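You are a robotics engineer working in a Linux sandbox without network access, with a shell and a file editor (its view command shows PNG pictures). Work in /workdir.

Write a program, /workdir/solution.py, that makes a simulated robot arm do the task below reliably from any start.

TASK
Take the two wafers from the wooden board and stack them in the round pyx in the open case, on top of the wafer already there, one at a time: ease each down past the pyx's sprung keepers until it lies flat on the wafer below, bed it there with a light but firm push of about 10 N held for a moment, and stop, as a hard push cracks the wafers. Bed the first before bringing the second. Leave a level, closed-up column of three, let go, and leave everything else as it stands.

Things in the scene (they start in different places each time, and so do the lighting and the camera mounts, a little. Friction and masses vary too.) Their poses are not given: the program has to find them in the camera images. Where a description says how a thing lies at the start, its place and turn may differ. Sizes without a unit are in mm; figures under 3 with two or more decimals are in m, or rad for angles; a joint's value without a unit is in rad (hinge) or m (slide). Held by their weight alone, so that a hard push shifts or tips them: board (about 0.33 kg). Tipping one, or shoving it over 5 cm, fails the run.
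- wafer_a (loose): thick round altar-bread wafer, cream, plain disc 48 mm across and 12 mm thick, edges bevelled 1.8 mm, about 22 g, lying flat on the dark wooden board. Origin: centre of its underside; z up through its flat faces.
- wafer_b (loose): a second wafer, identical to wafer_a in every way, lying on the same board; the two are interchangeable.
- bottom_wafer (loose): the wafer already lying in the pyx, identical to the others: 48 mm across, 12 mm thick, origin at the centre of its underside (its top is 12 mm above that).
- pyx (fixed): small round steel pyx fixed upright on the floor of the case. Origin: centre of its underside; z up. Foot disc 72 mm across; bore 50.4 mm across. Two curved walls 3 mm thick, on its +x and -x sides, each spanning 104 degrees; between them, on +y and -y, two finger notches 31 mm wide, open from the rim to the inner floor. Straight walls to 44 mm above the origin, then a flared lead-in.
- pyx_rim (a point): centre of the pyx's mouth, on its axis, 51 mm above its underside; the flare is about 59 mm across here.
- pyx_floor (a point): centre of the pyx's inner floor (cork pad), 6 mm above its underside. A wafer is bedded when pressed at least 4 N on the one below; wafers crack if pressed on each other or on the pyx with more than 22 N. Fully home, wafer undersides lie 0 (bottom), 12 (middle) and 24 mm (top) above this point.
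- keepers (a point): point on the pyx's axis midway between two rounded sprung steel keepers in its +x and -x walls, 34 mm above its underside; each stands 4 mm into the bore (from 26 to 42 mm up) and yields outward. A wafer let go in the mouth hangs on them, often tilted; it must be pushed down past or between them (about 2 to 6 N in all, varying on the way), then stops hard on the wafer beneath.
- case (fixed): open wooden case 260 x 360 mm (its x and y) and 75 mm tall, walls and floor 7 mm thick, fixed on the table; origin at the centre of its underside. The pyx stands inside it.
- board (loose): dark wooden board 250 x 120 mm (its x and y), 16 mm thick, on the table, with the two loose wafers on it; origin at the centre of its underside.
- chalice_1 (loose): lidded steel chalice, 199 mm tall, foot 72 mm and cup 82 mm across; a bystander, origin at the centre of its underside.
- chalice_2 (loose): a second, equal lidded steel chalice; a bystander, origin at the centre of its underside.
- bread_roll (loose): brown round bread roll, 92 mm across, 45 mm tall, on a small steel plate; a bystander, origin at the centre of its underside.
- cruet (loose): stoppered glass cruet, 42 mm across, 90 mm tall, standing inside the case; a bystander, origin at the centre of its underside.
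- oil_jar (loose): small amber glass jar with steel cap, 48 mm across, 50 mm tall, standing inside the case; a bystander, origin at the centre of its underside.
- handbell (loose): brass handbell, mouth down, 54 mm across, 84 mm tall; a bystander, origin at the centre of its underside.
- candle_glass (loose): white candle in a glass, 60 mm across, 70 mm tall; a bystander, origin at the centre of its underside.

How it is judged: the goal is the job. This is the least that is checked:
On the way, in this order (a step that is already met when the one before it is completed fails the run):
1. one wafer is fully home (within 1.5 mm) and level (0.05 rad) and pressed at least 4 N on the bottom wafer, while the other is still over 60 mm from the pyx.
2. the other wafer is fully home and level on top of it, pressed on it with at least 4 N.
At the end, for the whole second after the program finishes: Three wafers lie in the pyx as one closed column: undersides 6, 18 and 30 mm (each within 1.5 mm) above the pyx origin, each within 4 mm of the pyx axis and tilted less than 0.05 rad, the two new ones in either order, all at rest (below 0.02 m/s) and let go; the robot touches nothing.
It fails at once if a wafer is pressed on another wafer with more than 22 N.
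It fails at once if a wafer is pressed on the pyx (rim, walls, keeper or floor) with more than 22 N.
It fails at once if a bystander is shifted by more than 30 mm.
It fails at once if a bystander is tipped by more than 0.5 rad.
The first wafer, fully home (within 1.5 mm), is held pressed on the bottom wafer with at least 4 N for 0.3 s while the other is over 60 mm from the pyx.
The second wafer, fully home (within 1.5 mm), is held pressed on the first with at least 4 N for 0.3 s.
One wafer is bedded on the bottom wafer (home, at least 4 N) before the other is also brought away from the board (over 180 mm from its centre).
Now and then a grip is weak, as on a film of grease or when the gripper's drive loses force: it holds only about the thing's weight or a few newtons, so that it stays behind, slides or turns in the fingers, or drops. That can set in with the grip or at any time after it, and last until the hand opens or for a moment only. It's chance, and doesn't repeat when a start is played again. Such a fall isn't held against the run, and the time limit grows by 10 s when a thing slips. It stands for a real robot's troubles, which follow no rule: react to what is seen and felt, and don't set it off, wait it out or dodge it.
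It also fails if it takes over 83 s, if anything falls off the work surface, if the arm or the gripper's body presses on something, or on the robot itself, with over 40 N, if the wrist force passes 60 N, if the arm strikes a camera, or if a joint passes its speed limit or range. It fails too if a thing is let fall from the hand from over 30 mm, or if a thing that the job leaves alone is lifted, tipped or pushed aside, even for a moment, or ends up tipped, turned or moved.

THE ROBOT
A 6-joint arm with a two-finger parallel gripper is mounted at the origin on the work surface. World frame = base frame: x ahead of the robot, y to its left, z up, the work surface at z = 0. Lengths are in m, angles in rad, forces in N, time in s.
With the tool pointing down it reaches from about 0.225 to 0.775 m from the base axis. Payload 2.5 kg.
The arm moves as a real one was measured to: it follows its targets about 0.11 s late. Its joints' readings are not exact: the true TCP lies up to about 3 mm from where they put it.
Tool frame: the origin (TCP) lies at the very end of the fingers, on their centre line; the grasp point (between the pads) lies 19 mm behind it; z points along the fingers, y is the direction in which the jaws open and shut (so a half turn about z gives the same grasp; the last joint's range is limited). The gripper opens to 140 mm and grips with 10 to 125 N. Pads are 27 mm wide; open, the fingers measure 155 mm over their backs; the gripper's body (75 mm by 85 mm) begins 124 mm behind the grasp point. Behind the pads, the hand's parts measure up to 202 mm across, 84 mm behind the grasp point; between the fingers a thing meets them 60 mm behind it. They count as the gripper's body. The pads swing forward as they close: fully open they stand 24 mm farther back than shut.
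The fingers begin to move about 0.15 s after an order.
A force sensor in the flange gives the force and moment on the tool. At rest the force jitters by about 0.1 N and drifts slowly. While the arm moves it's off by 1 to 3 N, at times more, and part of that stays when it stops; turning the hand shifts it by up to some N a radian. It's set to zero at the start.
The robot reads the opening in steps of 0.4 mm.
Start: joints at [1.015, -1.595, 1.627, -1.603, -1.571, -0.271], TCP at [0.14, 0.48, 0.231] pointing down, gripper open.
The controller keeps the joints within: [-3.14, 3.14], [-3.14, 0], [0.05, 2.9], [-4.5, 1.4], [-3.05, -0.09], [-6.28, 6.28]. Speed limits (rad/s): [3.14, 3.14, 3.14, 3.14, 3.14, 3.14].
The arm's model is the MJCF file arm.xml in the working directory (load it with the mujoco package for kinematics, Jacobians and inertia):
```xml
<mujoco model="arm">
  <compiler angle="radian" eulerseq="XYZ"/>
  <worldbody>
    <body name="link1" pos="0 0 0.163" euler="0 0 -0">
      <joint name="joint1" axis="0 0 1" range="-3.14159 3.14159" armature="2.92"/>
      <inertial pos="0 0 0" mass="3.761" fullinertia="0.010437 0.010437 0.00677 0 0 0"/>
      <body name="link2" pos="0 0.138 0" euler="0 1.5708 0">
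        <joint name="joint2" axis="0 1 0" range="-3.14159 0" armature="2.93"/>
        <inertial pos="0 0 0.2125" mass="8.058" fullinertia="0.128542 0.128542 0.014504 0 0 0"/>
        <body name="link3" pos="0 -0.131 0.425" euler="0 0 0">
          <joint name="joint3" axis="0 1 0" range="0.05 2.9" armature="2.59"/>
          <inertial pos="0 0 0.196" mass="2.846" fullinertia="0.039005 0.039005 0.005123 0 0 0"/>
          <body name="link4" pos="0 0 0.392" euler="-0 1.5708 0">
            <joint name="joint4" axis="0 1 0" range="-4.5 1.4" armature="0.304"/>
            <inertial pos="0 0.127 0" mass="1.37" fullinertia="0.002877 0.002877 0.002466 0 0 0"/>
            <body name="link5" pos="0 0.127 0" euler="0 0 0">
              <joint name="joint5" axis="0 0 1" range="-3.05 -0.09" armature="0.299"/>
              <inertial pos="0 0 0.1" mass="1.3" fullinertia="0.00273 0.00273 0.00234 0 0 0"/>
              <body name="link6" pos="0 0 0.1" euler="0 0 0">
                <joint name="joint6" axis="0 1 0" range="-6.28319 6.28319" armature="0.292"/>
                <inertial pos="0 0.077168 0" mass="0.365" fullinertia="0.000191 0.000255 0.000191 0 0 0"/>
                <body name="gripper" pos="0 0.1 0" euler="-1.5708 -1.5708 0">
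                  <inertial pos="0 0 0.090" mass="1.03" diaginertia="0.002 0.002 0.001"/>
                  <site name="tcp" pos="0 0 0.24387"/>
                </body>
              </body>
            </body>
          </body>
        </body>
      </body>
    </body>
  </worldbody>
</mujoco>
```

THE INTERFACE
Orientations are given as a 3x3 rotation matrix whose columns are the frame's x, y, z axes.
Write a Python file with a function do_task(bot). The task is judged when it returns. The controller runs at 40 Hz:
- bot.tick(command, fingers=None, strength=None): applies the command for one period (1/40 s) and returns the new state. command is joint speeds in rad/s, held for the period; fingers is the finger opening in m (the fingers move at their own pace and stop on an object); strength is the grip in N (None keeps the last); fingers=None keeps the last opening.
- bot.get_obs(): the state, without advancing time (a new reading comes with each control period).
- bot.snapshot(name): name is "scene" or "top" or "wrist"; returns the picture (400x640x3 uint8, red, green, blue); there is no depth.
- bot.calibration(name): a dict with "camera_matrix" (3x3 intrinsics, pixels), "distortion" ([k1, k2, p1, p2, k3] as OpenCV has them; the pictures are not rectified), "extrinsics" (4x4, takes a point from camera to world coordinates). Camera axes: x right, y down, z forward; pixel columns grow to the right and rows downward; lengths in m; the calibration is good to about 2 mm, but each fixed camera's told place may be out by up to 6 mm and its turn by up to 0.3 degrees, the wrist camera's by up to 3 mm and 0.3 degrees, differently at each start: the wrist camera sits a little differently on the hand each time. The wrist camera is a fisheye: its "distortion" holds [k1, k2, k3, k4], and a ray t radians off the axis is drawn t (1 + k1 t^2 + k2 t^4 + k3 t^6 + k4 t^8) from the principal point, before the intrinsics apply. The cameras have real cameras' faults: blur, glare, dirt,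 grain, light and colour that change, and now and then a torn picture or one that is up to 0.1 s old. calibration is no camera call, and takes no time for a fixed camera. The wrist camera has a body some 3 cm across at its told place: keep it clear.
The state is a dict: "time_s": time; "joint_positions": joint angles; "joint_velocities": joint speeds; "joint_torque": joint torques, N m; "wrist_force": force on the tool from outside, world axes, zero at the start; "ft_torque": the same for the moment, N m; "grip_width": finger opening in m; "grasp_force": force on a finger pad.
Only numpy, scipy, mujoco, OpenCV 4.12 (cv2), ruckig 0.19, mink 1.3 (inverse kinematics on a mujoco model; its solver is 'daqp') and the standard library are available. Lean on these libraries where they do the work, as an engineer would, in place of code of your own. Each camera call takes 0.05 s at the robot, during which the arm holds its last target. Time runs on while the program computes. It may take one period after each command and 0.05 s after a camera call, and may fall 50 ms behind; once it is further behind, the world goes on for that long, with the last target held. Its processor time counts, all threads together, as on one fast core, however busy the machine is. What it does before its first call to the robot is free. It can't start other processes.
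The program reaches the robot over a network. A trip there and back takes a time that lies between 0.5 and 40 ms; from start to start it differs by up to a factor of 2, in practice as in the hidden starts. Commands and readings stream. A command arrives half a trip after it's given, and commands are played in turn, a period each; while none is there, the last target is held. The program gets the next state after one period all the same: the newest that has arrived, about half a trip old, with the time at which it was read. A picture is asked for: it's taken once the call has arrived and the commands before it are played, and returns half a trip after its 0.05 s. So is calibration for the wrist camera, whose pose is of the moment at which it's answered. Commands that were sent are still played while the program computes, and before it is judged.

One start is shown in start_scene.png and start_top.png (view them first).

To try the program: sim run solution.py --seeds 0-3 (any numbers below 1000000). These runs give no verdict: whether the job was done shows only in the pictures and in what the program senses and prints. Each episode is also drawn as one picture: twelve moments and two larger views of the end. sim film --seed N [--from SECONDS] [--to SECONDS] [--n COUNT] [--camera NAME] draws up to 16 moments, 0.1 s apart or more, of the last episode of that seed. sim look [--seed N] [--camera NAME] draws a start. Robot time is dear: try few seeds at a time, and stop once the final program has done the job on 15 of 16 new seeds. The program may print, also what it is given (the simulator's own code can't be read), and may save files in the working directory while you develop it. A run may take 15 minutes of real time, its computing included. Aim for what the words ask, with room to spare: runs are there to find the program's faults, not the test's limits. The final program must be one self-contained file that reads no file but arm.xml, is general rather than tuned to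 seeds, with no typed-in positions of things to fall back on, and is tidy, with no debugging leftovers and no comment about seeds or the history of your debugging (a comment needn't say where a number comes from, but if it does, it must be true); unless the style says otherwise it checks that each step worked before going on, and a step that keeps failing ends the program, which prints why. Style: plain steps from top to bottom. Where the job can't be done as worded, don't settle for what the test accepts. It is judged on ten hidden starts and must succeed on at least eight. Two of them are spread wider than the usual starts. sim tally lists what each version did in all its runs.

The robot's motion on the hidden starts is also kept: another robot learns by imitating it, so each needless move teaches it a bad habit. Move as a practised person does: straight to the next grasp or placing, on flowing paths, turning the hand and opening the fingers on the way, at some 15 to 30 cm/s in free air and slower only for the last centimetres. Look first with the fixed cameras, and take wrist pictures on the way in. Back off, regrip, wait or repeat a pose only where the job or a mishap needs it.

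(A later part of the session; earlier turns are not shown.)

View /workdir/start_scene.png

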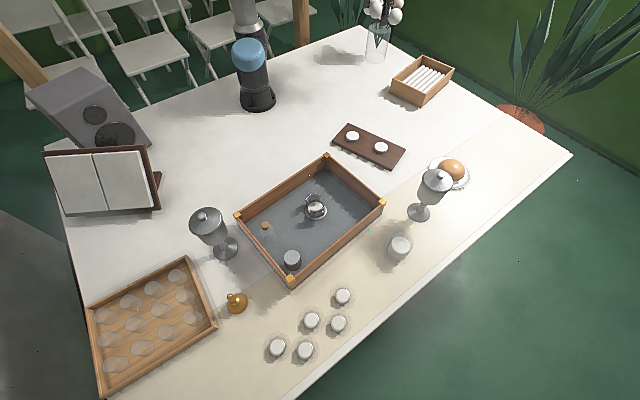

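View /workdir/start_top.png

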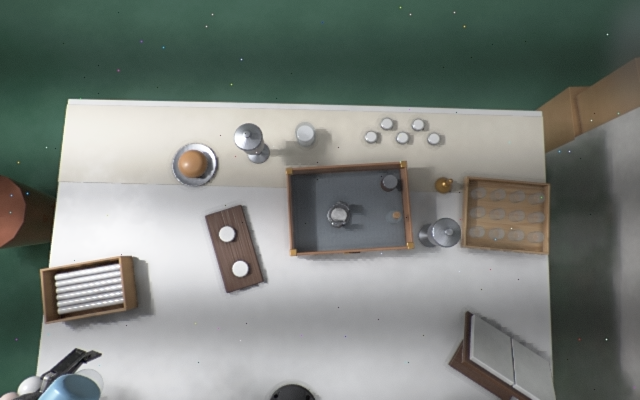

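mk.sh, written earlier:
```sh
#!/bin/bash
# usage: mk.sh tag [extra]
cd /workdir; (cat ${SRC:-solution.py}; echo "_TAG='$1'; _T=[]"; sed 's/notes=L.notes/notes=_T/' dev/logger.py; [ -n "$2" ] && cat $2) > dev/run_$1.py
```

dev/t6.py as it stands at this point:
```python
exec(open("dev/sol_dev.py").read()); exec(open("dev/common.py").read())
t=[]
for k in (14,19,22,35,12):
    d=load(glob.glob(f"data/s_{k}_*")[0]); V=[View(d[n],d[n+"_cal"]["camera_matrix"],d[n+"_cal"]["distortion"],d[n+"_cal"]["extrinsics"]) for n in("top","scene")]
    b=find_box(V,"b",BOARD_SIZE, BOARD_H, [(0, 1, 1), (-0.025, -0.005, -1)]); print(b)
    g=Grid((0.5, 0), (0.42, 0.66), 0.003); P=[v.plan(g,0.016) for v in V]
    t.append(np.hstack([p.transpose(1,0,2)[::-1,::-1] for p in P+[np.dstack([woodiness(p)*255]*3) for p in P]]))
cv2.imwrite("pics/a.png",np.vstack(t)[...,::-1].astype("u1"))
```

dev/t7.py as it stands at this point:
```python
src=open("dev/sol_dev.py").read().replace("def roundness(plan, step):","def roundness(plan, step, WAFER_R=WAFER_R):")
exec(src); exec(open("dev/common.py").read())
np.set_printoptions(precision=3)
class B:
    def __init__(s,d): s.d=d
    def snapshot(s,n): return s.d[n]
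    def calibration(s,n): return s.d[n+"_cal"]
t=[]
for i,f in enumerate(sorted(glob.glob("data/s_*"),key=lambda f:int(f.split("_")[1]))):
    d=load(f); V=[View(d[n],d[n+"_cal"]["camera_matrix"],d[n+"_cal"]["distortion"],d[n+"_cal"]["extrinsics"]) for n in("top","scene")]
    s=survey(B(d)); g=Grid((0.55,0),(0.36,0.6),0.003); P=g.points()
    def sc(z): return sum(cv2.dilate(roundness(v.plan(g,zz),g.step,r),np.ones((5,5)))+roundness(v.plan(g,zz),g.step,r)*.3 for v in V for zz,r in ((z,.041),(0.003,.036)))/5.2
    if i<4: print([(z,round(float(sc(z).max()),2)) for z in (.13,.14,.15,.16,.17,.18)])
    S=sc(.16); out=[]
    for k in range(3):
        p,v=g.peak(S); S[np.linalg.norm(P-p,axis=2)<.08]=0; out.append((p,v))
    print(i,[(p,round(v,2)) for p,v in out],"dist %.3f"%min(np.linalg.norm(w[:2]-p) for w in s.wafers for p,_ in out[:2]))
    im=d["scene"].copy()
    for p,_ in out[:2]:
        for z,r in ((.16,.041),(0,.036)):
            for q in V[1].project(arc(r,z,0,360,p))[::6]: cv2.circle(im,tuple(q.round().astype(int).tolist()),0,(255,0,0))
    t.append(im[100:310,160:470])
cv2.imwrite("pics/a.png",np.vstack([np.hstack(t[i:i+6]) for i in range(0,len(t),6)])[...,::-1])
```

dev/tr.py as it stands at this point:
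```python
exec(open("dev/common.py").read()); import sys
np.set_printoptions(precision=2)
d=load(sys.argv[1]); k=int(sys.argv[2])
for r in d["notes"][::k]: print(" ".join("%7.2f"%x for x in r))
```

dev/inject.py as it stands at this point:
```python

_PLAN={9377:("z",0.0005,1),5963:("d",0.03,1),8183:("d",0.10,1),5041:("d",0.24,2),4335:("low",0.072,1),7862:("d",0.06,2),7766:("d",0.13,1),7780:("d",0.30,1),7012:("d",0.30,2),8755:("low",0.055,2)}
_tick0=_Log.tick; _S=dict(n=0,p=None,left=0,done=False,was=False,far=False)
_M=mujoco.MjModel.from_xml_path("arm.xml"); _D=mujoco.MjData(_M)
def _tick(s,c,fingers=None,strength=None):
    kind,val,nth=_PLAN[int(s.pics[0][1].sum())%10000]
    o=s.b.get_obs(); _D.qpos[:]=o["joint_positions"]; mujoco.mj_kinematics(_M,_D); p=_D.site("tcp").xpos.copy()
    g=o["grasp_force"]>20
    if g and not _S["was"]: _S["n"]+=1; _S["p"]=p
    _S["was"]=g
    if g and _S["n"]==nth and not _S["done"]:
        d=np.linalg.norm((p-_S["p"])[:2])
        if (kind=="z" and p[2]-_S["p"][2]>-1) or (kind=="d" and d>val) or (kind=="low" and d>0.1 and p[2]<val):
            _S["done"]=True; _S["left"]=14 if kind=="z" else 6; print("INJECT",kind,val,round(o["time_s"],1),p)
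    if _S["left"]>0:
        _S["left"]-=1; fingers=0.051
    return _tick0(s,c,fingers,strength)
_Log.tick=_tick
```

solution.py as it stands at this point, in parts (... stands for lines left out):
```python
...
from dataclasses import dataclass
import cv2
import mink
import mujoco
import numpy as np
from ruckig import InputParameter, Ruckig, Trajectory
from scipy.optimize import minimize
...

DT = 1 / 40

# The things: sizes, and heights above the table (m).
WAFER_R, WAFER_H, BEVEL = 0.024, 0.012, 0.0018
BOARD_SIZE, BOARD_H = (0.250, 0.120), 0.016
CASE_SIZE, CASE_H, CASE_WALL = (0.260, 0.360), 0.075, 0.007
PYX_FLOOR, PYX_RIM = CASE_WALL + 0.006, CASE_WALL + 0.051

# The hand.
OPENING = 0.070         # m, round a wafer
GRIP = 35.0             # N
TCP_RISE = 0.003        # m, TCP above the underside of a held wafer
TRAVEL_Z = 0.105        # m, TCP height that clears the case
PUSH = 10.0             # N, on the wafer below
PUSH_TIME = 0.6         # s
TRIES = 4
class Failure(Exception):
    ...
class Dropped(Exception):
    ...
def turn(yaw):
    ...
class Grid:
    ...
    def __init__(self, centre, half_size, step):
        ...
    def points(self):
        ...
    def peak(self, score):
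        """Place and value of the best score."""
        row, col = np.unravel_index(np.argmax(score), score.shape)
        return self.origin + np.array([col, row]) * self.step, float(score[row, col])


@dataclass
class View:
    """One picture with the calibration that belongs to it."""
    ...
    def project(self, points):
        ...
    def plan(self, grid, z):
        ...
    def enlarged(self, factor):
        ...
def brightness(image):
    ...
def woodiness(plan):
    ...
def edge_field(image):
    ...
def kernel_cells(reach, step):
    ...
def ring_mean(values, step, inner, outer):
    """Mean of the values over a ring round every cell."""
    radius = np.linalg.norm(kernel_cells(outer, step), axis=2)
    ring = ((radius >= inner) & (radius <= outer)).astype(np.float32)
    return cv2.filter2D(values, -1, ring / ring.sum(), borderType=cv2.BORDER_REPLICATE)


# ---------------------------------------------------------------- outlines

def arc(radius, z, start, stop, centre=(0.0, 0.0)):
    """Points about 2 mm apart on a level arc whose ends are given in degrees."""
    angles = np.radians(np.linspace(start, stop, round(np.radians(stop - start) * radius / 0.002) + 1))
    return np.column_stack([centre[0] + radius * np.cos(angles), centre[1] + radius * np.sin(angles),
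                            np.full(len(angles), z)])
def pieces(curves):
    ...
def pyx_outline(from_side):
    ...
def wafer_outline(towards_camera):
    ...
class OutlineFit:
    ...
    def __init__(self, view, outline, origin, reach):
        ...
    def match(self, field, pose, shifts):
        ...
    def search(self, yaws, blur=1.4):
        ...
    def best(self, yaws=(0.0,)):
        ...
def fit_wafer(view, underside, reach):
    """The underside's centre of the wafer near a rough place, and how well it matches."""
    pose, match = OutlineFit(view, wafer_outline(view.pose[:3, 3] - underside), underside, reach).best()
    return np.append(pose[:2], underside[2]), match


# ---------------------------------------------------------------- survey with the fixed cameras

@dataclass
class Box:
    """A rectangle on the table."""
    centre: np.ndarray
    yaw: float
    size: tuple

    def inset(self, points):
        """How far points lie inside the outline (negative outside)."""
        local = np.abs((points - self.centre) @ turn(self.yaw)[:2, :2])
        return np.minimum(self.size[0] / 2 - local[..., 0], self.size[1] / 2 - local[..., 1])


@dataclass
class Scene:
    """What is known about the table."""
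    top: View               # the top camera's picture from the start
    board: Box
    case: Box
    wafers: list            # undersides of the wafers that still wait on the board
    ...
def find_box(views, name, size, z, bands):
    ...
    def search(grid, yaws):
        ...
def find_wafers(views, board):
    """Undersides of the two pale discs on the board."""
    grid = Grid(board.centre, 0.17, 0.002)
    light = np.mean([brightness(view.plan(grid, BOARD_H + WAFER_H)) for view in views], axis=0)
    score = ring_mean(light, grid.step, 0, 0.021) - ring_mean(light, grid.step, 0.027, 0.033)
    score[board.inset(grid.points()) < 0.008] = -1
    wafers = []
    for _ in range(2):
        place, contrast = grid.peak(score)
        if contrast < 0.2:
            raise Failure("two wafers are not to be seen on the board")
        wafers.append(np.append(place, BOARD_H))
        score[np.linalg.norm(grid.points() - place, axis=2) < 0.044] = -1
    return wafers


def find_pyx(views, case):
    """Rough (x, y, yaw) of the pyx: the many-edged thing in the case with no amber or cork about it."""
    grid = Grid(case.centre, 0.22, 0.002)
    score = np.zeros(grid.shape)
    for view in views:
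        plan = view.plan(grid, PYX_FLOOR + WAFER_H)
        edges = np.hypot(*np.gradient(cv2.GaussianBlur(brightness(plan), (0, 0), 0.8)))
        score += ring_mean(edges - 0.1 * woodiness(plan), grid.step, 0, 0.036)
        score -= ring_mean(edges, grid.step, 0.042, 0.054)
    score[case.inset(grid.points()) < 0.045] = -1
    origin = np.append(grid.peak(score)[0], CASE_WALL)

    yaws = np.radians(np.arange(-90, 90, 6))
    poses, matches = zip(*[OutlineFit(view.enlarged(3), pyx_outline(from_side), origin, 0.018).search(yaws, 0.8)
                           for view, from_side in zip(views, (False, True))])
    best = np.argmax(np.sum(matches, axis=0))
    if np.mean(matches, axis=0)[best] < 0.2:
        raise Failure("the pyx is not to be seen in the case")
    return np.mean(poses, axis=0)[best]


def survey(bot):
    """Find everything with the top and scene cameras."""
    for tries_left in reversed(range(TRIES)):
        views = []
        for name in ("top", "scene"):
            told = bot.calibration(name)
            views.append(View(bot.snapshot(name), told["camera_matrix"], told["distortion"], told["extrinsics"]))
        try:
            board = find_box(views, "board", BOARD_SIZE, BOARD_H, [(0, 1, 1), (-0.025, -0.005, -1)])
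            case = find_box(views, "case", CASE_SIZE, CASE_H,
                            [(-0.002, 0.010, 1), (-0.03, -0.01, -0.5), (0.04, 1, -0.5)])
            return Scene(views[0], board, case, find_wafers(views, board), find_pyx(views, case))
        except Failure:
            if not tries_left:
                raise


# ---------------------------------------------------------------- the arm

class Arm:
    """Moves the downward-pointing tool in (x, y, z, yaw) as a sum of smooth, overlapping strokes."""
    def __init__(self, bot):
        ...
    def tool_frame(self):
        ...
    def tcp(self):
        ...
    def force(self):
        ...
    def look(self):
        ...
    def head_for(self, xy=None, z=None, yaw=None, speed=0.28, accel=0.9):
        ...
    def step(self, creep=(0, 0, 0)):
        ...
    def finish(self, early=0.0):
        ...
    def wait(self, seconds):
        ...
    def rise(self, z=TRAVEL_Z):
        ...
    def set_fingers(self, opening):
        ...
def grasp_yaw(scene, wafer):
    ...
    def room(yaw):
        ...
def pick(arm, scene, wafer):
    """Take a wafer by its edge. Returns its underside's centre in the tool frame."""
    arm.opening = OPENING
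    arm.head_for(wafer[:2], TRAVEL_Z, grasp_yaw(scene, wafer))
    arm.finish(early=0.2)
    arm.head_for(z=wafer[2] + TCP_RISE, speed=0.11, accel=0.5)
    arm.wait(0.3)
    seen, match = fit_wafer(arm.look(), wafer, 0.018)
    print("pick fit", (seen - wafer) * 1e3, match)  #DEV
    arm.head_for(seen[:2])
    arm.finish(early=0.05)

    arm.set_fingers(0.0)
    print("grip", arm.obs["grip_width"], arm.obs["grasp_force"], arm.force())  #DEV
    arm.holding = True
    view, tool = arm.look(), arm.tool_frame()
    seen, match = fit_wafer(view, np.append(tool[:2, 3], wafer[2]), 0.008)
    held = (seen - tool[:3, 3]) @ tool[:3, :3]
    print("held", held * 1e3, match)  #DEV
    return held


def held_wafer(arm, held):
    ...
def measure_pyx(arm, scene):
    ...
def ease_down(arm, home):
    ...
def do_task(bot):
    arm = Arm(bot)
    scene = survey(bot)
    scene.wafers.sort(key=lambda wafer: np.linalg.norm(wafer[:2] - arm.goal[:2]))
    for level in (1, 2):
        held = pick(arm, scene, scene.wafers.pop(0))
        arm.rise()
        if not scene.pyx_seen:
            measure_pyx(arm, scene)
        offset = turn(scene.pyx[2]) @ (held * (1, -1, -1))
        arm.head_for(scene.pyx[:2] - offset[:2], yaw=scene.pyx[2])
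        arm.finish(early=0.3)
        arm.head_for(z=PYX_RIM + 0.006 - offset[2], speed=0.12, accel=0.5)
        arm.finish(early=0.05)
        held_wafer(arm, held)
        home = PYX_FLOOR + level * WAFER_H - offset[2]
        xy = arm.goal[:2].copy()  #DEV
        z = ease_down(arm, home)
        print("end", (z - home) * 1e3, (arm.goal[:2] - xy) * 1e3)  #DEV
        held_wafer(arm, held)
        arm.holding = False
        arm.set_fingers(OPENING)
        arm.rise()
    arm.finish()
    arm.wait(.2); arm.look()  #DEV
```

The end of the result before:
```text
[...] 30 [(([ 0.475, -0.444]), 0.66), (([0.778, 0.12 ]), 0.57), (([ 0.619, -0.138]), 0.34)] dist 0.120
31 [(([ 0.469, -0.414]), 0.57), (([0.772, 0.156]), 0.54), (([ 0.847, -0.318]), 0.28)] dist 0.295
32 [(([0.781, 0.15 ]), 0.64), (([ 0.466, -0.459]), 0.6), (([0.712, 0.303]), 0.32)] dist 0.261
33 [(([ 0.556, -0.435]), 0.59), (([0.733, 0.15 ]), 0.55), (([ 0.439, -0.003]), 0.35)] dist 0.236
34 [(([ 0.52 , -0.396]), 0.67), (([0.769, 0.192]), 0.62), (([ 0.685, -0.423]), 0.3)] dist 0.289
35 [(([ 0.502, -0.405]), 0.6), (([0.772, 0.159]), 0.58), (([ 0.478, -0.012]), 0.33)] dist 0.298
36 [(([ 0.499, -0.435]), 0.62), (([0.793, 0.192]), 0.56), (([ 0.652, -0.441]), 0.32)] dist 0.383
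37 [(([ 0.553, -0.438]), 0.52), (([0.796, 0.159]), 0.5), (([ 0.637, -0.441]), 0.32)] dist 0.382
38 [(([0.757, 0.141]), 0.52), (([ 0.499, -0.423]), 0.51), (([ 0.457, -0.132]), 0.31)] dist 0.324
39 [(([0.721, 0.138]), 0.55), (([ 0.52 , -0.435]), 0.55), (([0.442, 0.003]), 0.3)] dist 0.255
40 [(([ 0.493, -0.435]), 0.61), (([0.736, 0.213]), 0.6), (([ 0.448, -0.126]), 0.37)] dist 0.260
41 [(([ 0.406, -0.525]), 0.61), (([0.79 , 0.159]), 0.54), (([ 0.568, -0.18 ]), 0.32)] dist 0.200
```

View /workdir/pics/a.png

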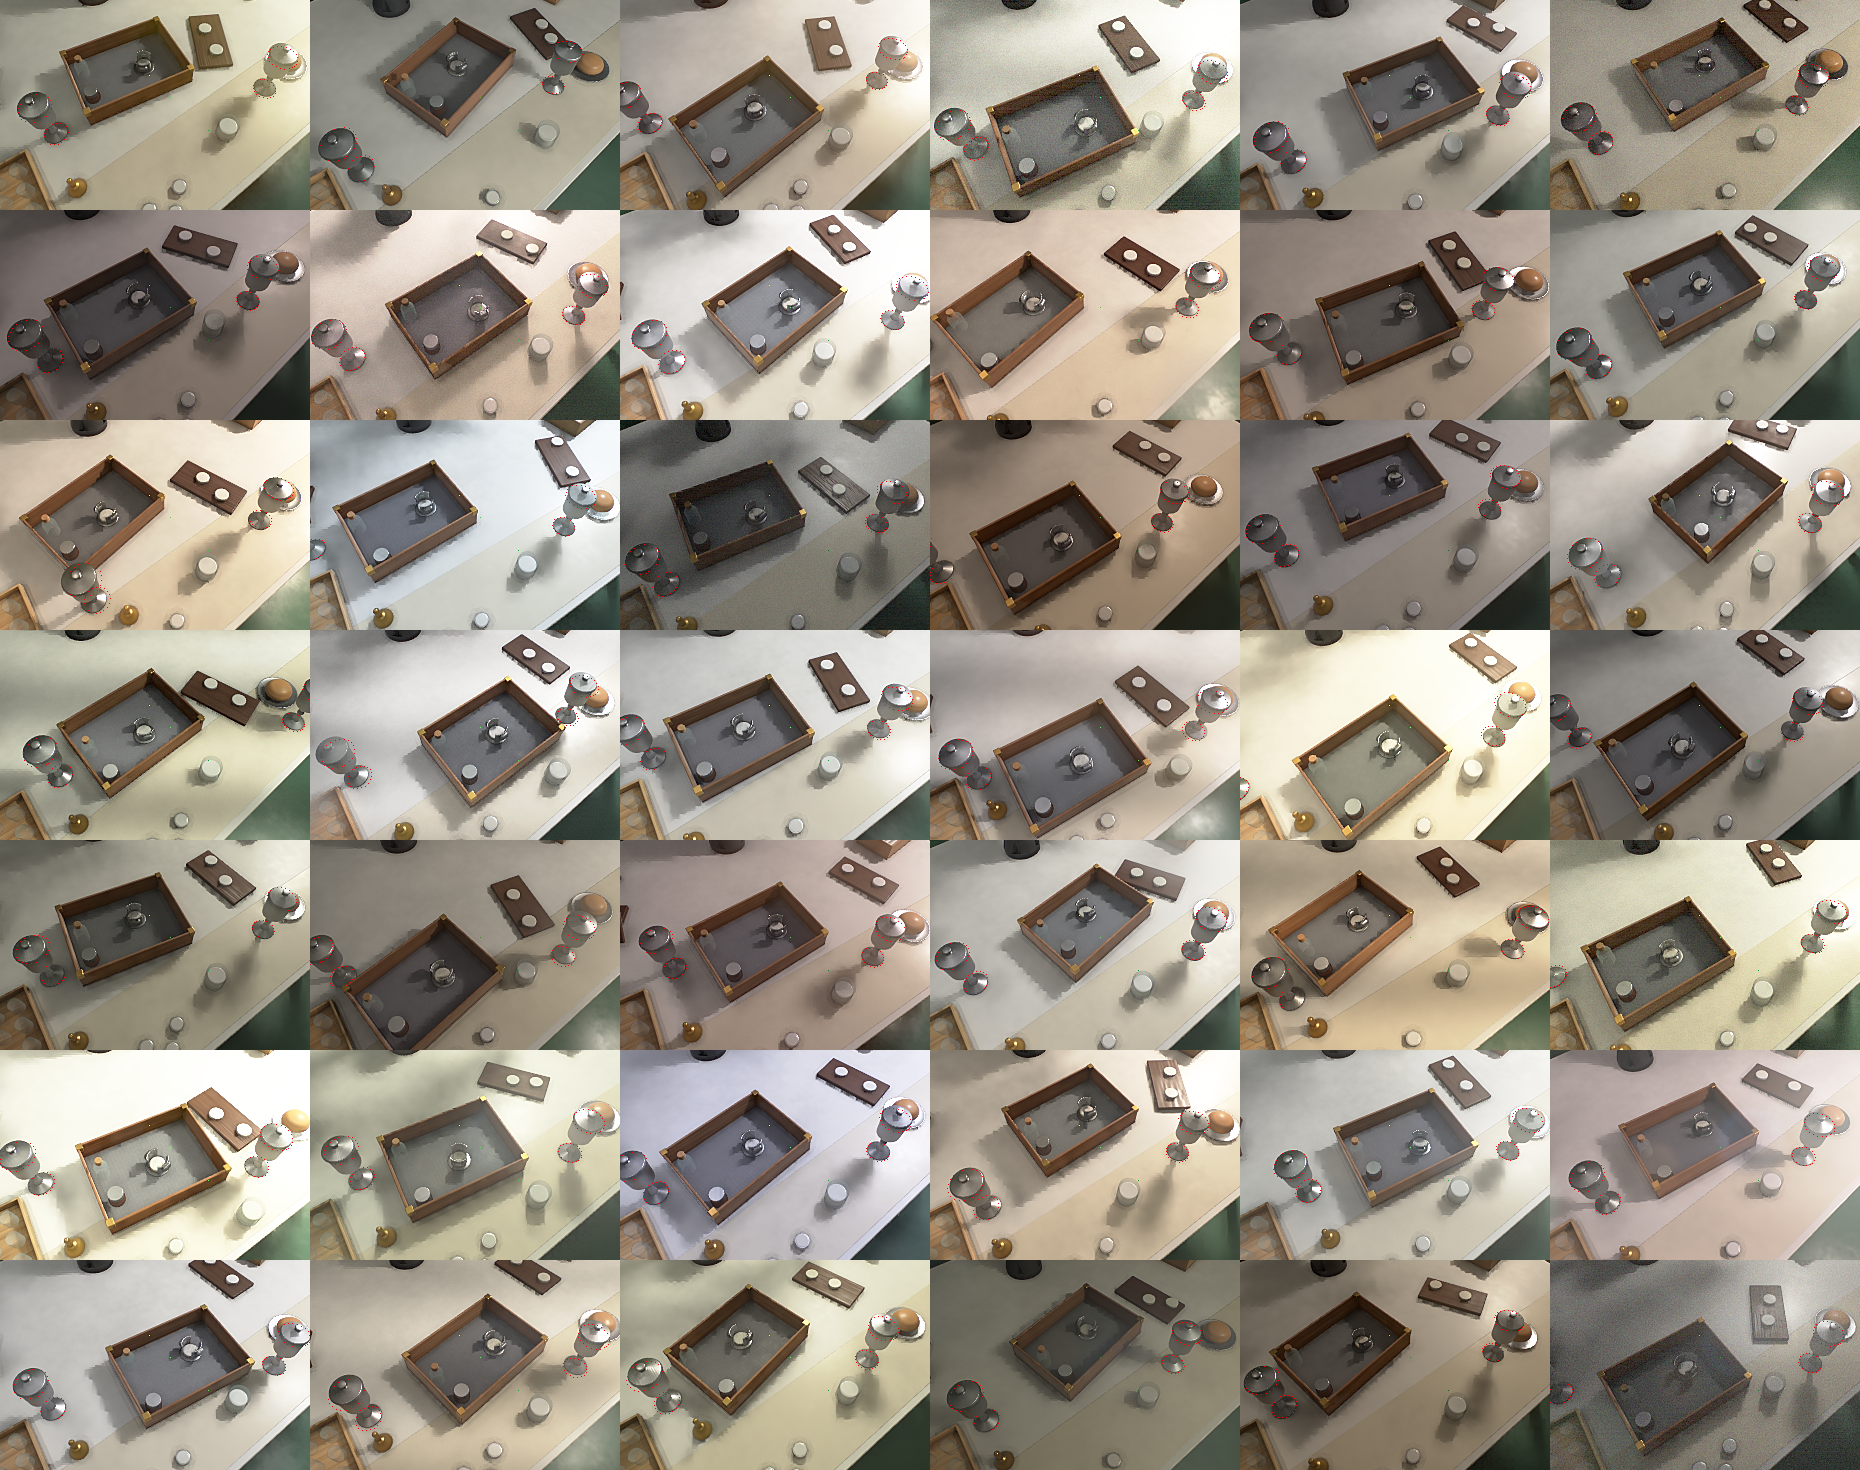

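```bash
cd /workdir; python - <<'E'
s=open("dev/sol_dev.py").read()
def rep(a,b,n=1):
    global s
    assert s.count(a)==n,(a,s.count(a))
    s=s.replace(a,b)
# roundness moves up among the picture helpers
a=s.index("def roundness("); b=s.index("def find_stray_wafer")
s=s[:a]+s[b:]
rep('''# ---------------------------------------------------------------- outlines''','''def roundness(view, grid, z, radius):
    """How well the edges follow a level circle at height z round every cell."""
    cells = kernel_cells(radius + grid.step, grid.step)
    ring = np.clip(1 - np.abs(np.linalg.norm(cells, axis=2) - radius) / grid.step, 0, 1)
    normal, field = 2 * np.arctan2(cells[..., 1], cells[..., 0]), edge_field(view.plan(grid, z))
    return (cv2.filter2D(field[..., 0], -1, ring * np.cos(normal))
            + cv2.filter2D(field[..., 1], -1, ring * np.sin(normal))) / ring.sum()


# ---------------------------------------------------------------- outlines''')
rep("roundness(scene.top.plan(grid, 0.04), grid.step)","roundness(scene.top, grid, 0.04, WAFER_R)")
rep("roundness(view.plan(grid, z + WAFER_H - BEVEL), grid.step)","roundness(view, grid, z + WAFER_H - BEVEL, WAFER_R)")
rep("PYX_FLOOR, PYX_RIM =","CUP_R, CUP_Z, FOOT_R = 0.041, 0.170, 0.036  # of a chalice\nPYX_FLOOR, PYX_RIM =")
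rep('''        return self.origin + np.array([col, row]) * self.step, float(score[row, col])
''','''        return self.origin + np.array([col, row]) * self.step, float(score[row, col])

    def two_peaks(self, score, apart):
        first = self.peak(score)
        return first, self.peak(score * (np.linalg.norm(self.points() - first[0], axis=2) > apart))
''')
# wafers
a=s.index("    free = board.inset(cells) > 0.008"); b=s.index("    return wafers")
s=s[:a]+'''    wafers = []
    for place, contrast in grid.two_peaks(np.mean(contrasts, axis=0) * (board.inset(cells) > 0.008), 0.046):
        if contrast < 0.15:
            raise Failure("two wafers are not to be seen on the board")
        # The cameras' calibrations disagree a little: average their own peaks.
        near = np.linalg.norm(cells - place, axis=2) < 0.025
        peaks = [grid.peak(own * near) for own in contrasts]
        place = np.mean([own for own, value in peaks if value > 0.5 * contrast], axis=0)
        wafers.append(np.append(place, BOARD_H))
'''+s[b:]
# pyx
a=s.index("    score[case.inset(grid.points()) < 0.045] = -1"); b=s.index("def survey(")
s=s[:a]+'''
    yaws = np.radians(np.arange(-90, 90, 6))
    enlarged = [(view.enlarged(3), pyx_outline(from_side)) for view, from_side in zip(views, (False, True))]
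    candidates = grid.two_peaks(score * (case.inset(grid.points()) > 0.045), 0.06)
    found = []
    for place, value in candidates:
        if value >= 0.5 * candidates[0][1]:
            poses, matches = zip(*[OutlineFit(view, outline, np.append(place, CASE_WALL), 0.022).search(yaws, 0.8)
                                   for view, outline in enlarged])
            found += zip(np.mean(poses, axis=0), np.mean(matches, axis=0))
    pose, match = max(found, key=lambda item: item[1], default=(None, 0.0))
    if match < 0.2:
        raise Failure("the pyx is not to be seen in the case")
    return pose


def find_chalices(views):
    """Places of the two chalices, the only things tall enough to be in the hand's way."""
    grid = Grid((0.55, 0), (0.39, 0.63), 0.003)
    score = sum(cv2.dilate(roundness(view, grid, z, radius), np.ones((4, 4)))
                for view in views for z, radius in ((CUP_Z, CUP_R), (0.003, FOOT_R))) / 4
    return [place for place, match in grid.two_peaks(score, 2 * CUP_R) if match > 0.4]


'''+s[b:]
rep('''    wafers: list            # undersides''','''    chalices: list
    wafers: list            # undersides''')
rep('''            board = find_box(views, "board", BOARD_SIZE, BOARD_H, dark_woodiness, [(0, 1, 1), (-0.025, -0.005, -1)])
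''','')
rep('''(0.04, 1, -0.5)])
            return Scene(views[0], board, case, find''','''(0.04, 1, -0.5)])
            board = find_box(views, "board", BOARD_SIZE, BOARD_H, dark_woodiness,
                             [(0, 1, 1), (-0.025, -0.005, -1)], outside=case)
            return Scene(views[0], board, case, find_chalices(views), find''')
rep("look, bands):","look, bands, outside=None):")
rep('''        reachable, found = within_reach(grid.points()), []
''','''        allowed, found = within_reach(grid.points()), []
        if outside is not None:
            allowed &= outside.inset(grid.points()) < -0.04
''')
rep("* reachable)","* allowed)")
rep('''    knuckles = Grid((0, 0), (0.015, 0.065), 0.005).points()

    def room(yaw):
        low, high = (wafer[:2] + part @ turn(yaw)[:2, :2].T for part in (tips, knuckles))
''','''    fingers = Grid((0, 0), (0.015, 0.065), 0.005).points()
    hand = Grid((0, 0), (0.040, 0.085), 0.005).points()

    def room(yaw):
        low, high, top = (wafer[:2] + part @ turn(yaw)[:2, :2].T for part in (tips, fingers, hand))
''')
rep('''        if wafer[2] < BOARD_H:''','''        gaps += [np.linalg.norm(top - chalice, axis=2).min() - CUP_R for chalice in scene.chalices]
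        if wafer[2] < BOARD_H:''')
rep('''def feel_down(arm, z):''','''def travel(arm, scene, xy, yaw):
    """Start for a place at travelling height, bending the path round a chalice that stands too near it."""
    start, way = arm.goal[:2], xy - arm.goal[:2]
    for chalice in scene.chalices:
        share = (chalice - start) @ way / max(way @ way, 1e-9)
        away = start + share * way - chalice
        if 0.1 < share < 0.9 and np.linalg.norm(away) < BERTH - 0.01:
            arm.head_for(chalice + BERTH * away / np.linalg.norm(away), TRAVEL_Z)
            arm.finish(early=0.4)
    arm.head_for(xy, TRAVEL_Z, yaw)


def feel_down(arm, z):''')
rep("EASE_SPEED = ","BERTH = 0.145           # m, from the TCP to a chalice's axis in passing\nEASE_SPEED = ")
rep("arm.head_for(wafer[:2], TRAVEL_Z, grasp_yaw(scene, wafer))","travel(arm, scene, wafer[:2], grasp_yaw(scene, wafer))")
rep("arm.head_for(scene.pyx[:2] + axes @ (-0.035, side), TRAVEL_Z, scene.pyx[2])","travel(arm, scene, scene.pyx[:2] + axes @ (-0.035, side), scene.pyx[2])")
rep('''    arm.head_for(scene.pyx[:2] - offset[:2], yaw=scene.pyx[2])
    arm.finish(early=0.3)
''','''    over = scene.pyx[:2] - offset[:2]
    if np.linalg.norm(over - arm.goal[:2]) > 0.02:
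        travel(arm, scene, over, scene.pyx[2])
    else:
        arm.head_for(over, yaw=scene.pyx[2])
    arm.finish(early=0.3)
''')
open("dev/sol_dev.py","w").write(s)
E
cat > dev/t8.py <<'E'
src=open("dev/sol_dev.py").read()
src=src.replace("value >= 0.5 * candidates[0][1]","True").replace("    pose, match = max(found,","    LOG.extend([max(m for p,m in found[:30]),max(m for p,m in found[30:])])\n    pose, match = max(found,")
src=src.replace("    return [place for place, match in grid.two","    LOG.extend([m for p,m in grid.two_peaks(score,.082)])\n    return [place for place, match in grid.two")
exec(src); exec(open("dev/common.py").read())
np.set_printoptions(precision=3)
class B:
    def __init__(s,d): s.d=d
    def snapshot(s,n): return s.d[n]
    def calibration(s,n): return s.d[n+"_cal"]
for f in sorted(glob.glob("data/s_*"),key=lambda f:int(f.split("_")[1])):
    LOG=[]; s=survey(B(load(f))); W=list(s.wafers); ys=[]
    for i in (0,1): s.wafers=[W[1-i]]; ys.append(np.degrees(grasp_yaw(s,W[i])-s.pyx[2]).round())
    print(f,np.array(LOG),s.pyx,np.array(s.chalices).ravel(),np.array(ys))
E
python dev/t8.py
```

```text
data/s_0_5963.pkl [0.706 0.617 0.361 0.124] [ 0.455 -0.06  -0.733] [ 0.49  -0.411  0.76   0.21 ] [0. 0.]
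data/s_1_9377.pkl [0.628 0.59  0.36  0.2  ] [ 0.442 -0.011  0.105] [ 0.55  -0.432  0.709  0.189] [0. 0.]
data/s_2_8183.pkl [0.675 0.596 0.391 0.219] [ 0.575 -0.182 -0.314] [ 0.406 -0.459  0.724  0.216] [0. 0.]
data/s_3_8755.pkl [0.665 0.61  0.35  0.249] [ 0.645 -0.145  0.   ] [ 0.784  0.189  0.496 -0.441] [0. 0.]
data/s_4_5041.pkl [0.666 0.631 0.432 0.115] [ 0.575  0.021 -0.524] [ 0.535 -0.426  0.787  0.159] [0. 0.]
data/s_5_4335.pkl [0.675 0.652 0.321 0.242] [ 0.468  0.001 -0.628] [ 0.499 -0.417  0.775  0.126] [0. 0.]
data/s_6_7766.pkl [0.657 0.656 0.404 0.249] [ 0.511 -0.117  0.209] [ 0.739  0.141  0.499 -0.432] [0. 0.]
data/s_7_7862.pkl [0.676 0.646 0.277 0.247] [ 0.598 -0.052 -0.314] [ 0.799  0.18   0.484 -0.438] [0. 0.]
data/s_8_7780.pkl [0.642 0.637 0.394 0.264] [ 0.564 -0.052  0.   ] [ 0.793  0.183  0.526 -0.444] [0. 0.]
data/s_9_7012.pkl [0.689 0.603 0.356 0.128] [ 0.463 -0.189  0.524] [ 0.37  -0.528  0.775  0.198] [0. 0.]
data/s_10_3725.pkl [0.633 0.507 0.38  0.116] [ 0.571 -0.061 -0.628] [ 0.487 -0.423  0.715  0.138] [0. 0.]
data/s_11_3385.pkl [0.695 0.674 0.427 0.144] [ 0.518 -0.039  0.209] [ 0.775  0.192  0.541 -0.432] [0. 0.]
data/s_12_2263.pkl [0.516 0.442 0.353 0.109] [ 0.449 -0.189  0.314] [ 0.757  0.201  0.658 -0.363] [0. 0.]
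data/s_13_2820.pkl [0.681 0.636 0.396 0.241] [ 0.437 -0.172 -0.105] [ 0.391 -0.531  0.739  0.171] [0. 0.]
data/s_14_5353.pkl [0.604 0.586 0.389 0.083] [ 0.492 -0.117  0.209] [ 0.526 -0.453  0.754  0.189] [0. 0.]
data/s_15_4735.pkl [0.639 0.636 0.408 0.136] [ 0.584 -0.176  0.   ] [ 0.733  0.126  0.439 -0.507] [0. 0.]
data/s_16_1408.pkl [0.71  0.652 0.436 0.187] [ 0.458 -0.001 -0.209] [ 0.493 -0.42   0.739  0.177] [0. 0.]
data/s_17_4890.pkl [0.636 0.593 0.368 0.249] [0.554 0.004 0.628] [ 0.802  0.159  0.556 -0.429] [0. 0.]
data/s_18_7445.pkl [0.714 0.68  0.411 0.306] [ 0.565 -0.129 -0.419] [ 0.844  0.291  0.511 -0.405] [0. 0.]
data/s_19_7980.pkl [0.604 0.561 0.396 0.269] [ 0.637 -0.024  0.   ] [ 0.721  0.219  0.49  -0.441] [0. 0.]
data/s_20_3885.pkl [0.666 0.645 0.387 0.27 ] [ 0.51  -0.185  0.314] [ 0.436 -0.453  0.739  0.177] [0. 0.]
data/s_21_517.pkl [0.582 0.538 0.375 0.266] [ 0.66  -0.185 -0.105] [ 0.775  0.189  0.523 -0.45 ] [0. 0.]
data/s_22_2979.pkl [0.632 0.542 0.416 0.232] [ 0.599 -0.143  0.209] [ 0.418 -0.555  0.784  0.135] [0. 0.]
data/s_23_6616.pkl [0.629 0.621 0.412 0.243] [ 0.585 -0.2    0.524] [ 0.358 -0.441  0.727  0.129] [0. 0.]
data/s_24_3976.pkl [0.616 0.604 0.375 0.132] [ 0.49  -0.118 -0.524] [ 0.766  0.204  0.508 -0.426] [0. 0.]
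data/s_25_2328.pkl [0.575 0.487 0.379 0.22 ] [ 0.624 -0.216  0.105] [ 0.433 -0.447  0.796  0.132] [0. 0.]
data/s_26_7592.pkl [0.667 0.611 0.394 0.175] [ 0.513 -0.064 -0.314] [ 0.463 -0.405  0.76   0.147] [0. 0.]
data/s_27_5265.pkl [0.701 0.652 0.375 0.192] [ 0.466 -0.014  0.   ] [ 0.472 -0.429  0.79   0.168] [0. 0.]
data/s_28_1930.pkl [0.659 0.54  0.359 0.119] [ 0.43  -0.151  0.314] [ 0.79   0.204  0.553 -0.432] [0. 0.]
data/s_29_2893.pkl [0.636 0.619 0.387 0.241] [ 0.544 -0.201 -0.209] [ 0.772  0.189  0.388 -0.513] [0. 0.]
data/s_30_3105.pkl [0.68  0.599 0.377 0.165] [ 0.615 -0.131  0.314] [ 0.472 -0.444  0.778  0.117] [ 0. -5.]
data/s_31_322.pkl [0.641 0.587 0.381 0.22 ] [ 0.596 -0.144 -0.733] [ 0.472 -0.411  0.775  0.156] [0. 0.]
data/s_32_80.pkl [0.666 0.636 0.32  0.286] [ 0.524 -0.153 -0.105] [ 0.778  0.147  0.469 -0.462] [0. 0.]
data/s_33_529.pkl [0.652 0.604 0.359 0.12 ] [ 0.438 -0.011 -0.105] [ 0.559 -0.432  0.73   0.147] [0. 0.]
data/s_34_1448.pkl [0.695 0.674 0.367 0.238] [ 0.591 -0.039 -0.628] [ 0.523 -0.396  0.769  0.192] [0. 0.]
data/s_35_1874.pkl [0.667 0.62  0.362 0.136] [ 0.479 -0.021 -0.419] [ 0.505 -0.405  0.769  0.153] [0. 0.]
data/s_36_1588.pkl [0.634 0.599 0.377 0.266] [0.595 0.008 0.209] [ 0.502 -0.435  0.79   0.192] [0. 0.]
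data/s_37_294.pkl [0.613 0.611 0.388 0.269] [ 0.589 -0.005  0.209] [ 0.799  0.159  0.556 -0.435] [0. 0.]
data/s_38_2452.pkl [0.593 0.576 0.388 0.131] [ 0.456 -0.141  0.628] [ 0.754  0.138  0.499 -0.42 ] [0. 0.]
data/s_39_1405.pkl [0.611 0.61  0.363 0.234] [ 0.445 -0.008  0.628] [ 0.523 -0.435  0.721  0.135] [0. 0.]
data/s_40_2877.pkl [0.646 0.644 0.365 0.109] [ 0.443 -0.123  0.   ] [ 0.496 -0.432  0.739  0.21 ] [0. 0.]
data/s_41_4658.pkl [0.658 0.58  0.369 0.242] [ 0.575 -0.18   0.314] [ 0.406 -0.522  0.793  0.162] [0. 0.]
```

```bash
cd /workdir; python - <<'E'
s=open("dev/inject.py").read()
s=s.replace(s[s.index("_PLAN="):s.index("\n_tick0")],'_PLAN={7766:("d",0.19,1),7780:("d",0.22,2),7012:("d",0.25,2),8755:("d",0.005,2),3725:("none",0,9),3385:("none",0,9)}')
s=s.replace('g=o["grasp_force"]>20','g=fingers==0 and 0.04<o["grip_width"]<0.048')
s+='''
_fp=fit_pyx; _n=[0]; _sv=survey; _H=[0]
def survey(bot):
    sc=_sv(bot); _H[0]=int(bot.pics[0][1].sum())%10000
    if _H[0]==3725: sc.chalices.append((sc.wafers[0][:2]+sc.pyx[:2])/2+(0.07,0))
    return sc
def fit_pyx(v,r):
    p,m=_fp(v,r); _n[0]+=1
    if _n[0]==1 and _H[0]==3725: p=p+np.append(turn(p[2])[:2,:2]@(0.003,0.002),0)
    if _n[0]==1 and _H[0]==3385: p=p+np.append(turn(p[2])[:2,:2]@(0.008,0.0),0)
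    return p,m
'''
open("dev/inject.py","w").write(s)
E
dev/mk.sh j dev/inject.py; sim run dev/run_j.py --seeds 7-11 | grep -v "grip 0"; sim run dev/run_j.py --seeds 0 | grep -v "grip 0"
```

```text
seed 7: ran (41.31 s, 0.68 s of it while the program computed)
  peaks (forces smoothed over 0.04 s; joint_speed as a share of its limit): {'wrist_N': 11.04, 'joint_speed': 0.45}
  printed:
      2.6 sight 0.81/0.45 [0.4189 0.1774 0.016 ]
      3.8 sight 0.58/0.35 [-0.001   0.0015  0.0033]
    INJECT d 0.19 5.2 [ 0.4553 -0.0158  0.105 ]
    Wafer 1: the wafer slipped out of the fingers.
      6.1 sight 0.84/0.45 [ 0.4703 -0.0749  0.007 ]
      7.6 sight 0.81/0.35 [ 0.4699 -0.074   0.007 ]
      10.5 sight 0.58/0.35 [-0.0007  0.0015  0.0031]
    Wafer 1: the wafer slipped out of the fingers.
      12.6 sight 0.81/0.45 [ 0.4675 -0.0736  0.007 ]
      14.0 sight 0.83/0.35 [ 0.467  -0.0726  0.007 ]
      16.9 sight 0.64/0.35 [-0.0007  0.0011  0.0031]
      18.8 sight 0.59/0.30 [ 0.5133 -0.1202  0.2448]
      pyx change [ 2.4614 -3.0554  2.0273]
      19.8 sight 0.47/0.35 [-0.0002  0.0012  0.0031]
      29.2 end -0.02 False
    Wafer 1 is bedded.
      31.6 sight 0.78/0.45 [0.5402 0.1973 0.016 ]
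      32.8 sight 0.57/0.35 [-0.0009  0.0015  0.0033]
      35.0 sight 0.49/0.35 [-0.0006  0.0008  0.0033]
      39.1 end -0.06 True
    Wafer 2 is bedded.
    log j_7766
seed 8: stopped at 19.63 s: the force at the wrist passed 60 N (19.63 s, 0.57 s of it while the program computed)
  peaks (forces smoothed over 0.04 s; joint_speed as a share of its limit): {'wrist_N': 64.61, 'joint_speed': 0.22}
  printed:
      2.2 sight 0.74/0.45 [0.3735 0.3034 0.016 ]
      3.5 sight 0.54/0.35 [-0.0009  0.0004  0.0033]
      5.7 sight 0.58/0.30 [ 0.5601 -0.0523 -0.0031]
      pyx change [-3.8692  0.1064 -0.1775]
      6.8 sight 0.50/0.35 [-0.0015  0.0006  0.0033]
      11.6 end -0.11 True
    Wafer 1 is bedded.
      14.0 sight 0.78/0.45 [0.4806 0.2824 0.016 ]
      15.2 sight 0.54/0.35 [-0.0012  0.0009  0.0033]
    INJECT d 0.22 16.7 [0.5336 0.064  0.105 ]
    Wafer 2: the wafer slipped out of the fingers.
      17.9 sight 0.56/0.45 [ 0.6293 -0.2353  0.007 ]
      19.3 sight 0.65/0.35 [ 0.6234 -0.2062  0.007 ]
seed 9: ran (33.77 s, 0.57 s of it while the program computed)
  peaks (forces smoothed over 0.04 s; joint_speed as a share of its limit): {'wrist_N': 11.23, 'joint_speed': 0.37}
  printed:
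      2.8 sight 0.78/0.45 [0.5106 0.1857 0.016 ]
      4.0 sight 0.62/0.35 [-0.0015  0.0032  0.0033]
      6.3 sight 0.53/0.30 [ 0.4644 -0.1962  0.5844]
      pyx change [ 1.5074 -6.8715  3.4855]
      7.4 sight 0.53/0.35 [-0.0013  0.0031  0.0033]
      12.2 end -0.03 True
    Wafer 1 is bedded.
      14.9 sight 0.79/0.45 [0.6096 0.2034 0.016 ]
      16.1 sight 0.63/0.35 [-0.0019  0.0031  0.0034]
    INJECT d 0.25 17.7 [ 0.5227 -0.034   0.105 ]
    Wafer 2: the wafer slipped out of the fingers.
      18.6 sight 0.82/0.45 [ 0.4826 -0.136   0.007 ]
      19.8 sight 0.78/0.35 [ 0.4845 -0.1329  0.007 ]
      22.8 sight 0.67/0.35 [-0.0008  0.003   0.0031]
      24.5 sight 0.53/0.35 [-0.0009  0.0031  0.0031]
      31.5 end -0.03 False
    Wafer 2 is bedded.
    log j_7012
seed 10: ran (27.72 s, 0.56 s of it while the program computed)
  peaks (forces smoothed over 0.04 s; joint_speed as a share of its limit): {'wrist_N': 18.89, 'joint_speed': 0.19}
  printed:
      2.5 sight 0.78/0.45 [0.4383 0.2645 0.016 ]
      3.7 sight 0.61/0.35 [-0.001  -0.0001  0.0033]
      5.7 sight 0.61/0.30 [ 0.523  -0.0399  0.2395]
      pyx change [ 5.4179 -0.423   1.7199]
      6.8 sight 0.59/0.35 [-0.0012 -0.0001  0.0033]
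      8.5 end 29.29 True
    The wafer caught on the pyx's rim; measuring again.
      9.5 sight 0.61/0.30 [ 0.515  -0.0417  0.2345]
      pyx change [-7.9647 -1.7988 -0.2857]
      10.6 sight 0.50/0.35 [-0.0009 -0.0002  0.0033]
      15.5 end 0.02 True
    Wafer 1 is bedded.
      17.9 sight 0.81/0.45 [0.5204 0.2862 0.016 ]
      19.1 sight 0.63/0.35 [-0.0007 -0.0002  0.0034]
      21.4 sight 0.50/0.35 [-0.0009 -0.0003  0.0034]
      25.5 end -0.08 True
    Wafer 2 is bedded.
    log j_3385
seed 11: ran (26.88 s, 0.45 s of it while the program computed)
  peaks (forces smoothed over 0.04 s; joint_speed as a share of its limit): {'wrist_N': 12.48, 'joint_speed': 0.25}
  printed:
      2.6 sight 0.74/0.45 [0.4548 0.2239 0.016 ]
      3.8 sight 0.55/0.35 [-0.0014  0.003   0.0033]
      6.0 sight 0.56/0.30 [ 0.5768 -0.0612 -0.6108]
      pyx change [ 5.4573 -0.1685  1.0011]
      7.1 sight 0.54/0.35 [-0.002   0.0031  0.0033]
      13.0 end -0.08 True
    Wafer 1 is bedded.
      15.5 sight 0.73/0.45 [0.5492 0.2097 0.016 ]
      16.7 sight 0.51/0.35 [-0.001   0.0028  0.0033]
      19.3 sight 0.46/0.35 [-0.0009  0.0032  0.0033]
      24.6 end -0.08 True
    Wafer 2 is bedded.
    log j_3725
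seed 7 drawn, picture: /workdir/pics/film_66_7.png
seed 8 drawn, picture: /workdir/pics/film_66_8.png
seed 9 drawn, picture: /workdir/pics/film_66_9.png
seed 10 drawn, picture: /workdir/pics/film_66_10.png
seed 11 drawn, picture: /workdir/pics/film_66_11.png
5 run
seed 0: ran (48.2 s, 1.79 s of it while the program computed)
  peaks (forces smoothed over 0.04 s; joint_speed as a share of its limit): {'wrist_N': 11.22, 'joint_speed': 0.54}
  printed:
      2.5 sight 0.74/0.45 [0.3993 0.1955 0.016 ]
      3.7 sight 0.56/0.35 [-0.0012  0.0026  0.0033]
      6.0 sight 0.57/0.30 [ 0.6445 -0.1491  0.0428]
      pyx change [-0.2541 -4.4418  2.4498]
      7.1 sight 0.43/0.35 [-0.0014  0.0018  0.0033]
      12.0 end -0.14 True
    Wafer 1 is bedded.
      14.4 sight 0.76/0.45 [0.5355 0.162  0.016 ]
      15.6 sight 0.55/0.35 [-0.0009  0.0025  0.0033]
    INJECT d 0.005 16.2 [0.5375 0.1573 0.0899]
    Wafer 2: the wafer slipped out of the fingers.
      17.1 sight 0.31/0.45 [0.5827 0.1839 0.016 ]
      17.3 sight 0.45/0.45 [0.5427 0.0548 0.    ]
      18.5 sight 0.31/0.35 [0.5449 0.0539 0.    ]
      18.5 sight 0.31/0.35 [0.5459 0.0513 0.    ]
      18.6 sight 0.31/0.35 [0.5464 0.0507 0.    ]
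    Wafer 2: the wafer is not under the hand.
      19.6 sight 0.29/0.45 [0.5447 0.0531 0.    ]
      19.7 sight 0.30/0.45 [0.5449 0.0529 0.    ]
      19.8 sight 0.29/0.45 [0.5448 0.053  0.    ]
      21.1 sight 0.29/0.45 [ 0.7197 -0.1641  0.007 ]
      21.2 sight 0.29/0.45 [ 0.7198 -0.1643  0.007 ]
      21.3 sight 0.29/0.45 [ 0.7198 -0.1639  0.007 ]
      22.8 sight 0.33/0.45 [0.2952 0.1973 0.    ]
      23.0 sight 0.34/0.45 [0.2952 0.1971 0.    ]
      23.1 sight 0.34/0.45 [0.2951 0.1974 0.    ]
      25.4 sight 0.70/0.45 [ 0.6565 -0.3759  0.007 ]
      26.9 sight 0.68/0.35 [ 0.657 -0.364  0.007]
      29.0 sight 0.50/0.35 [-0.0074  0.0009  0.0212]
      30.9 sight 0.36/0.35 [-0.0085  0.0009  0.0212]
      33.4 end 20.97 False
    The wafer caught on the pyx's rim; measuring again.
      34.3 sight 0.48/0.30 [ 0.6438 -0.1498  0.0567]
      pyx change [-0.6695 -0.6784  0.7996]
      35.3 sight 0.38/0.35 [-0.0032  0.0011  0.0212]
      37.8 end 20.94 False
    The wafer caught on the pyx's rim; measuring again.
      38.7 sight 0.49/0.30 [ 0.6438 -0.1497  0.0576]
      pyx change [-0.0247  0.0699  0.0533]
      39.7 sight 0.38/0.35 [-0.003   0.0011  0.0212]
      42.3 end 20.89 False
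    The wafer caught on the pyx's rim; measuring again.
      43.2 sight 0.49/0.30 [ 0.6438 -0.1496  0.0587]
      pyx change [0.0249 0.0647 0.0585]
      44.2 sight 0.37/0.35 [-0.0032  0.0012  0.0212]
      46.7 end 20.94 False
    The wafer caught on the pyx's rim; measuring again.
    Stopped: the wafer does not enter the pyx.
    log j_8755
seed 0 drawn, picture: /workdir/pics/film_67_0.png
1 run
```

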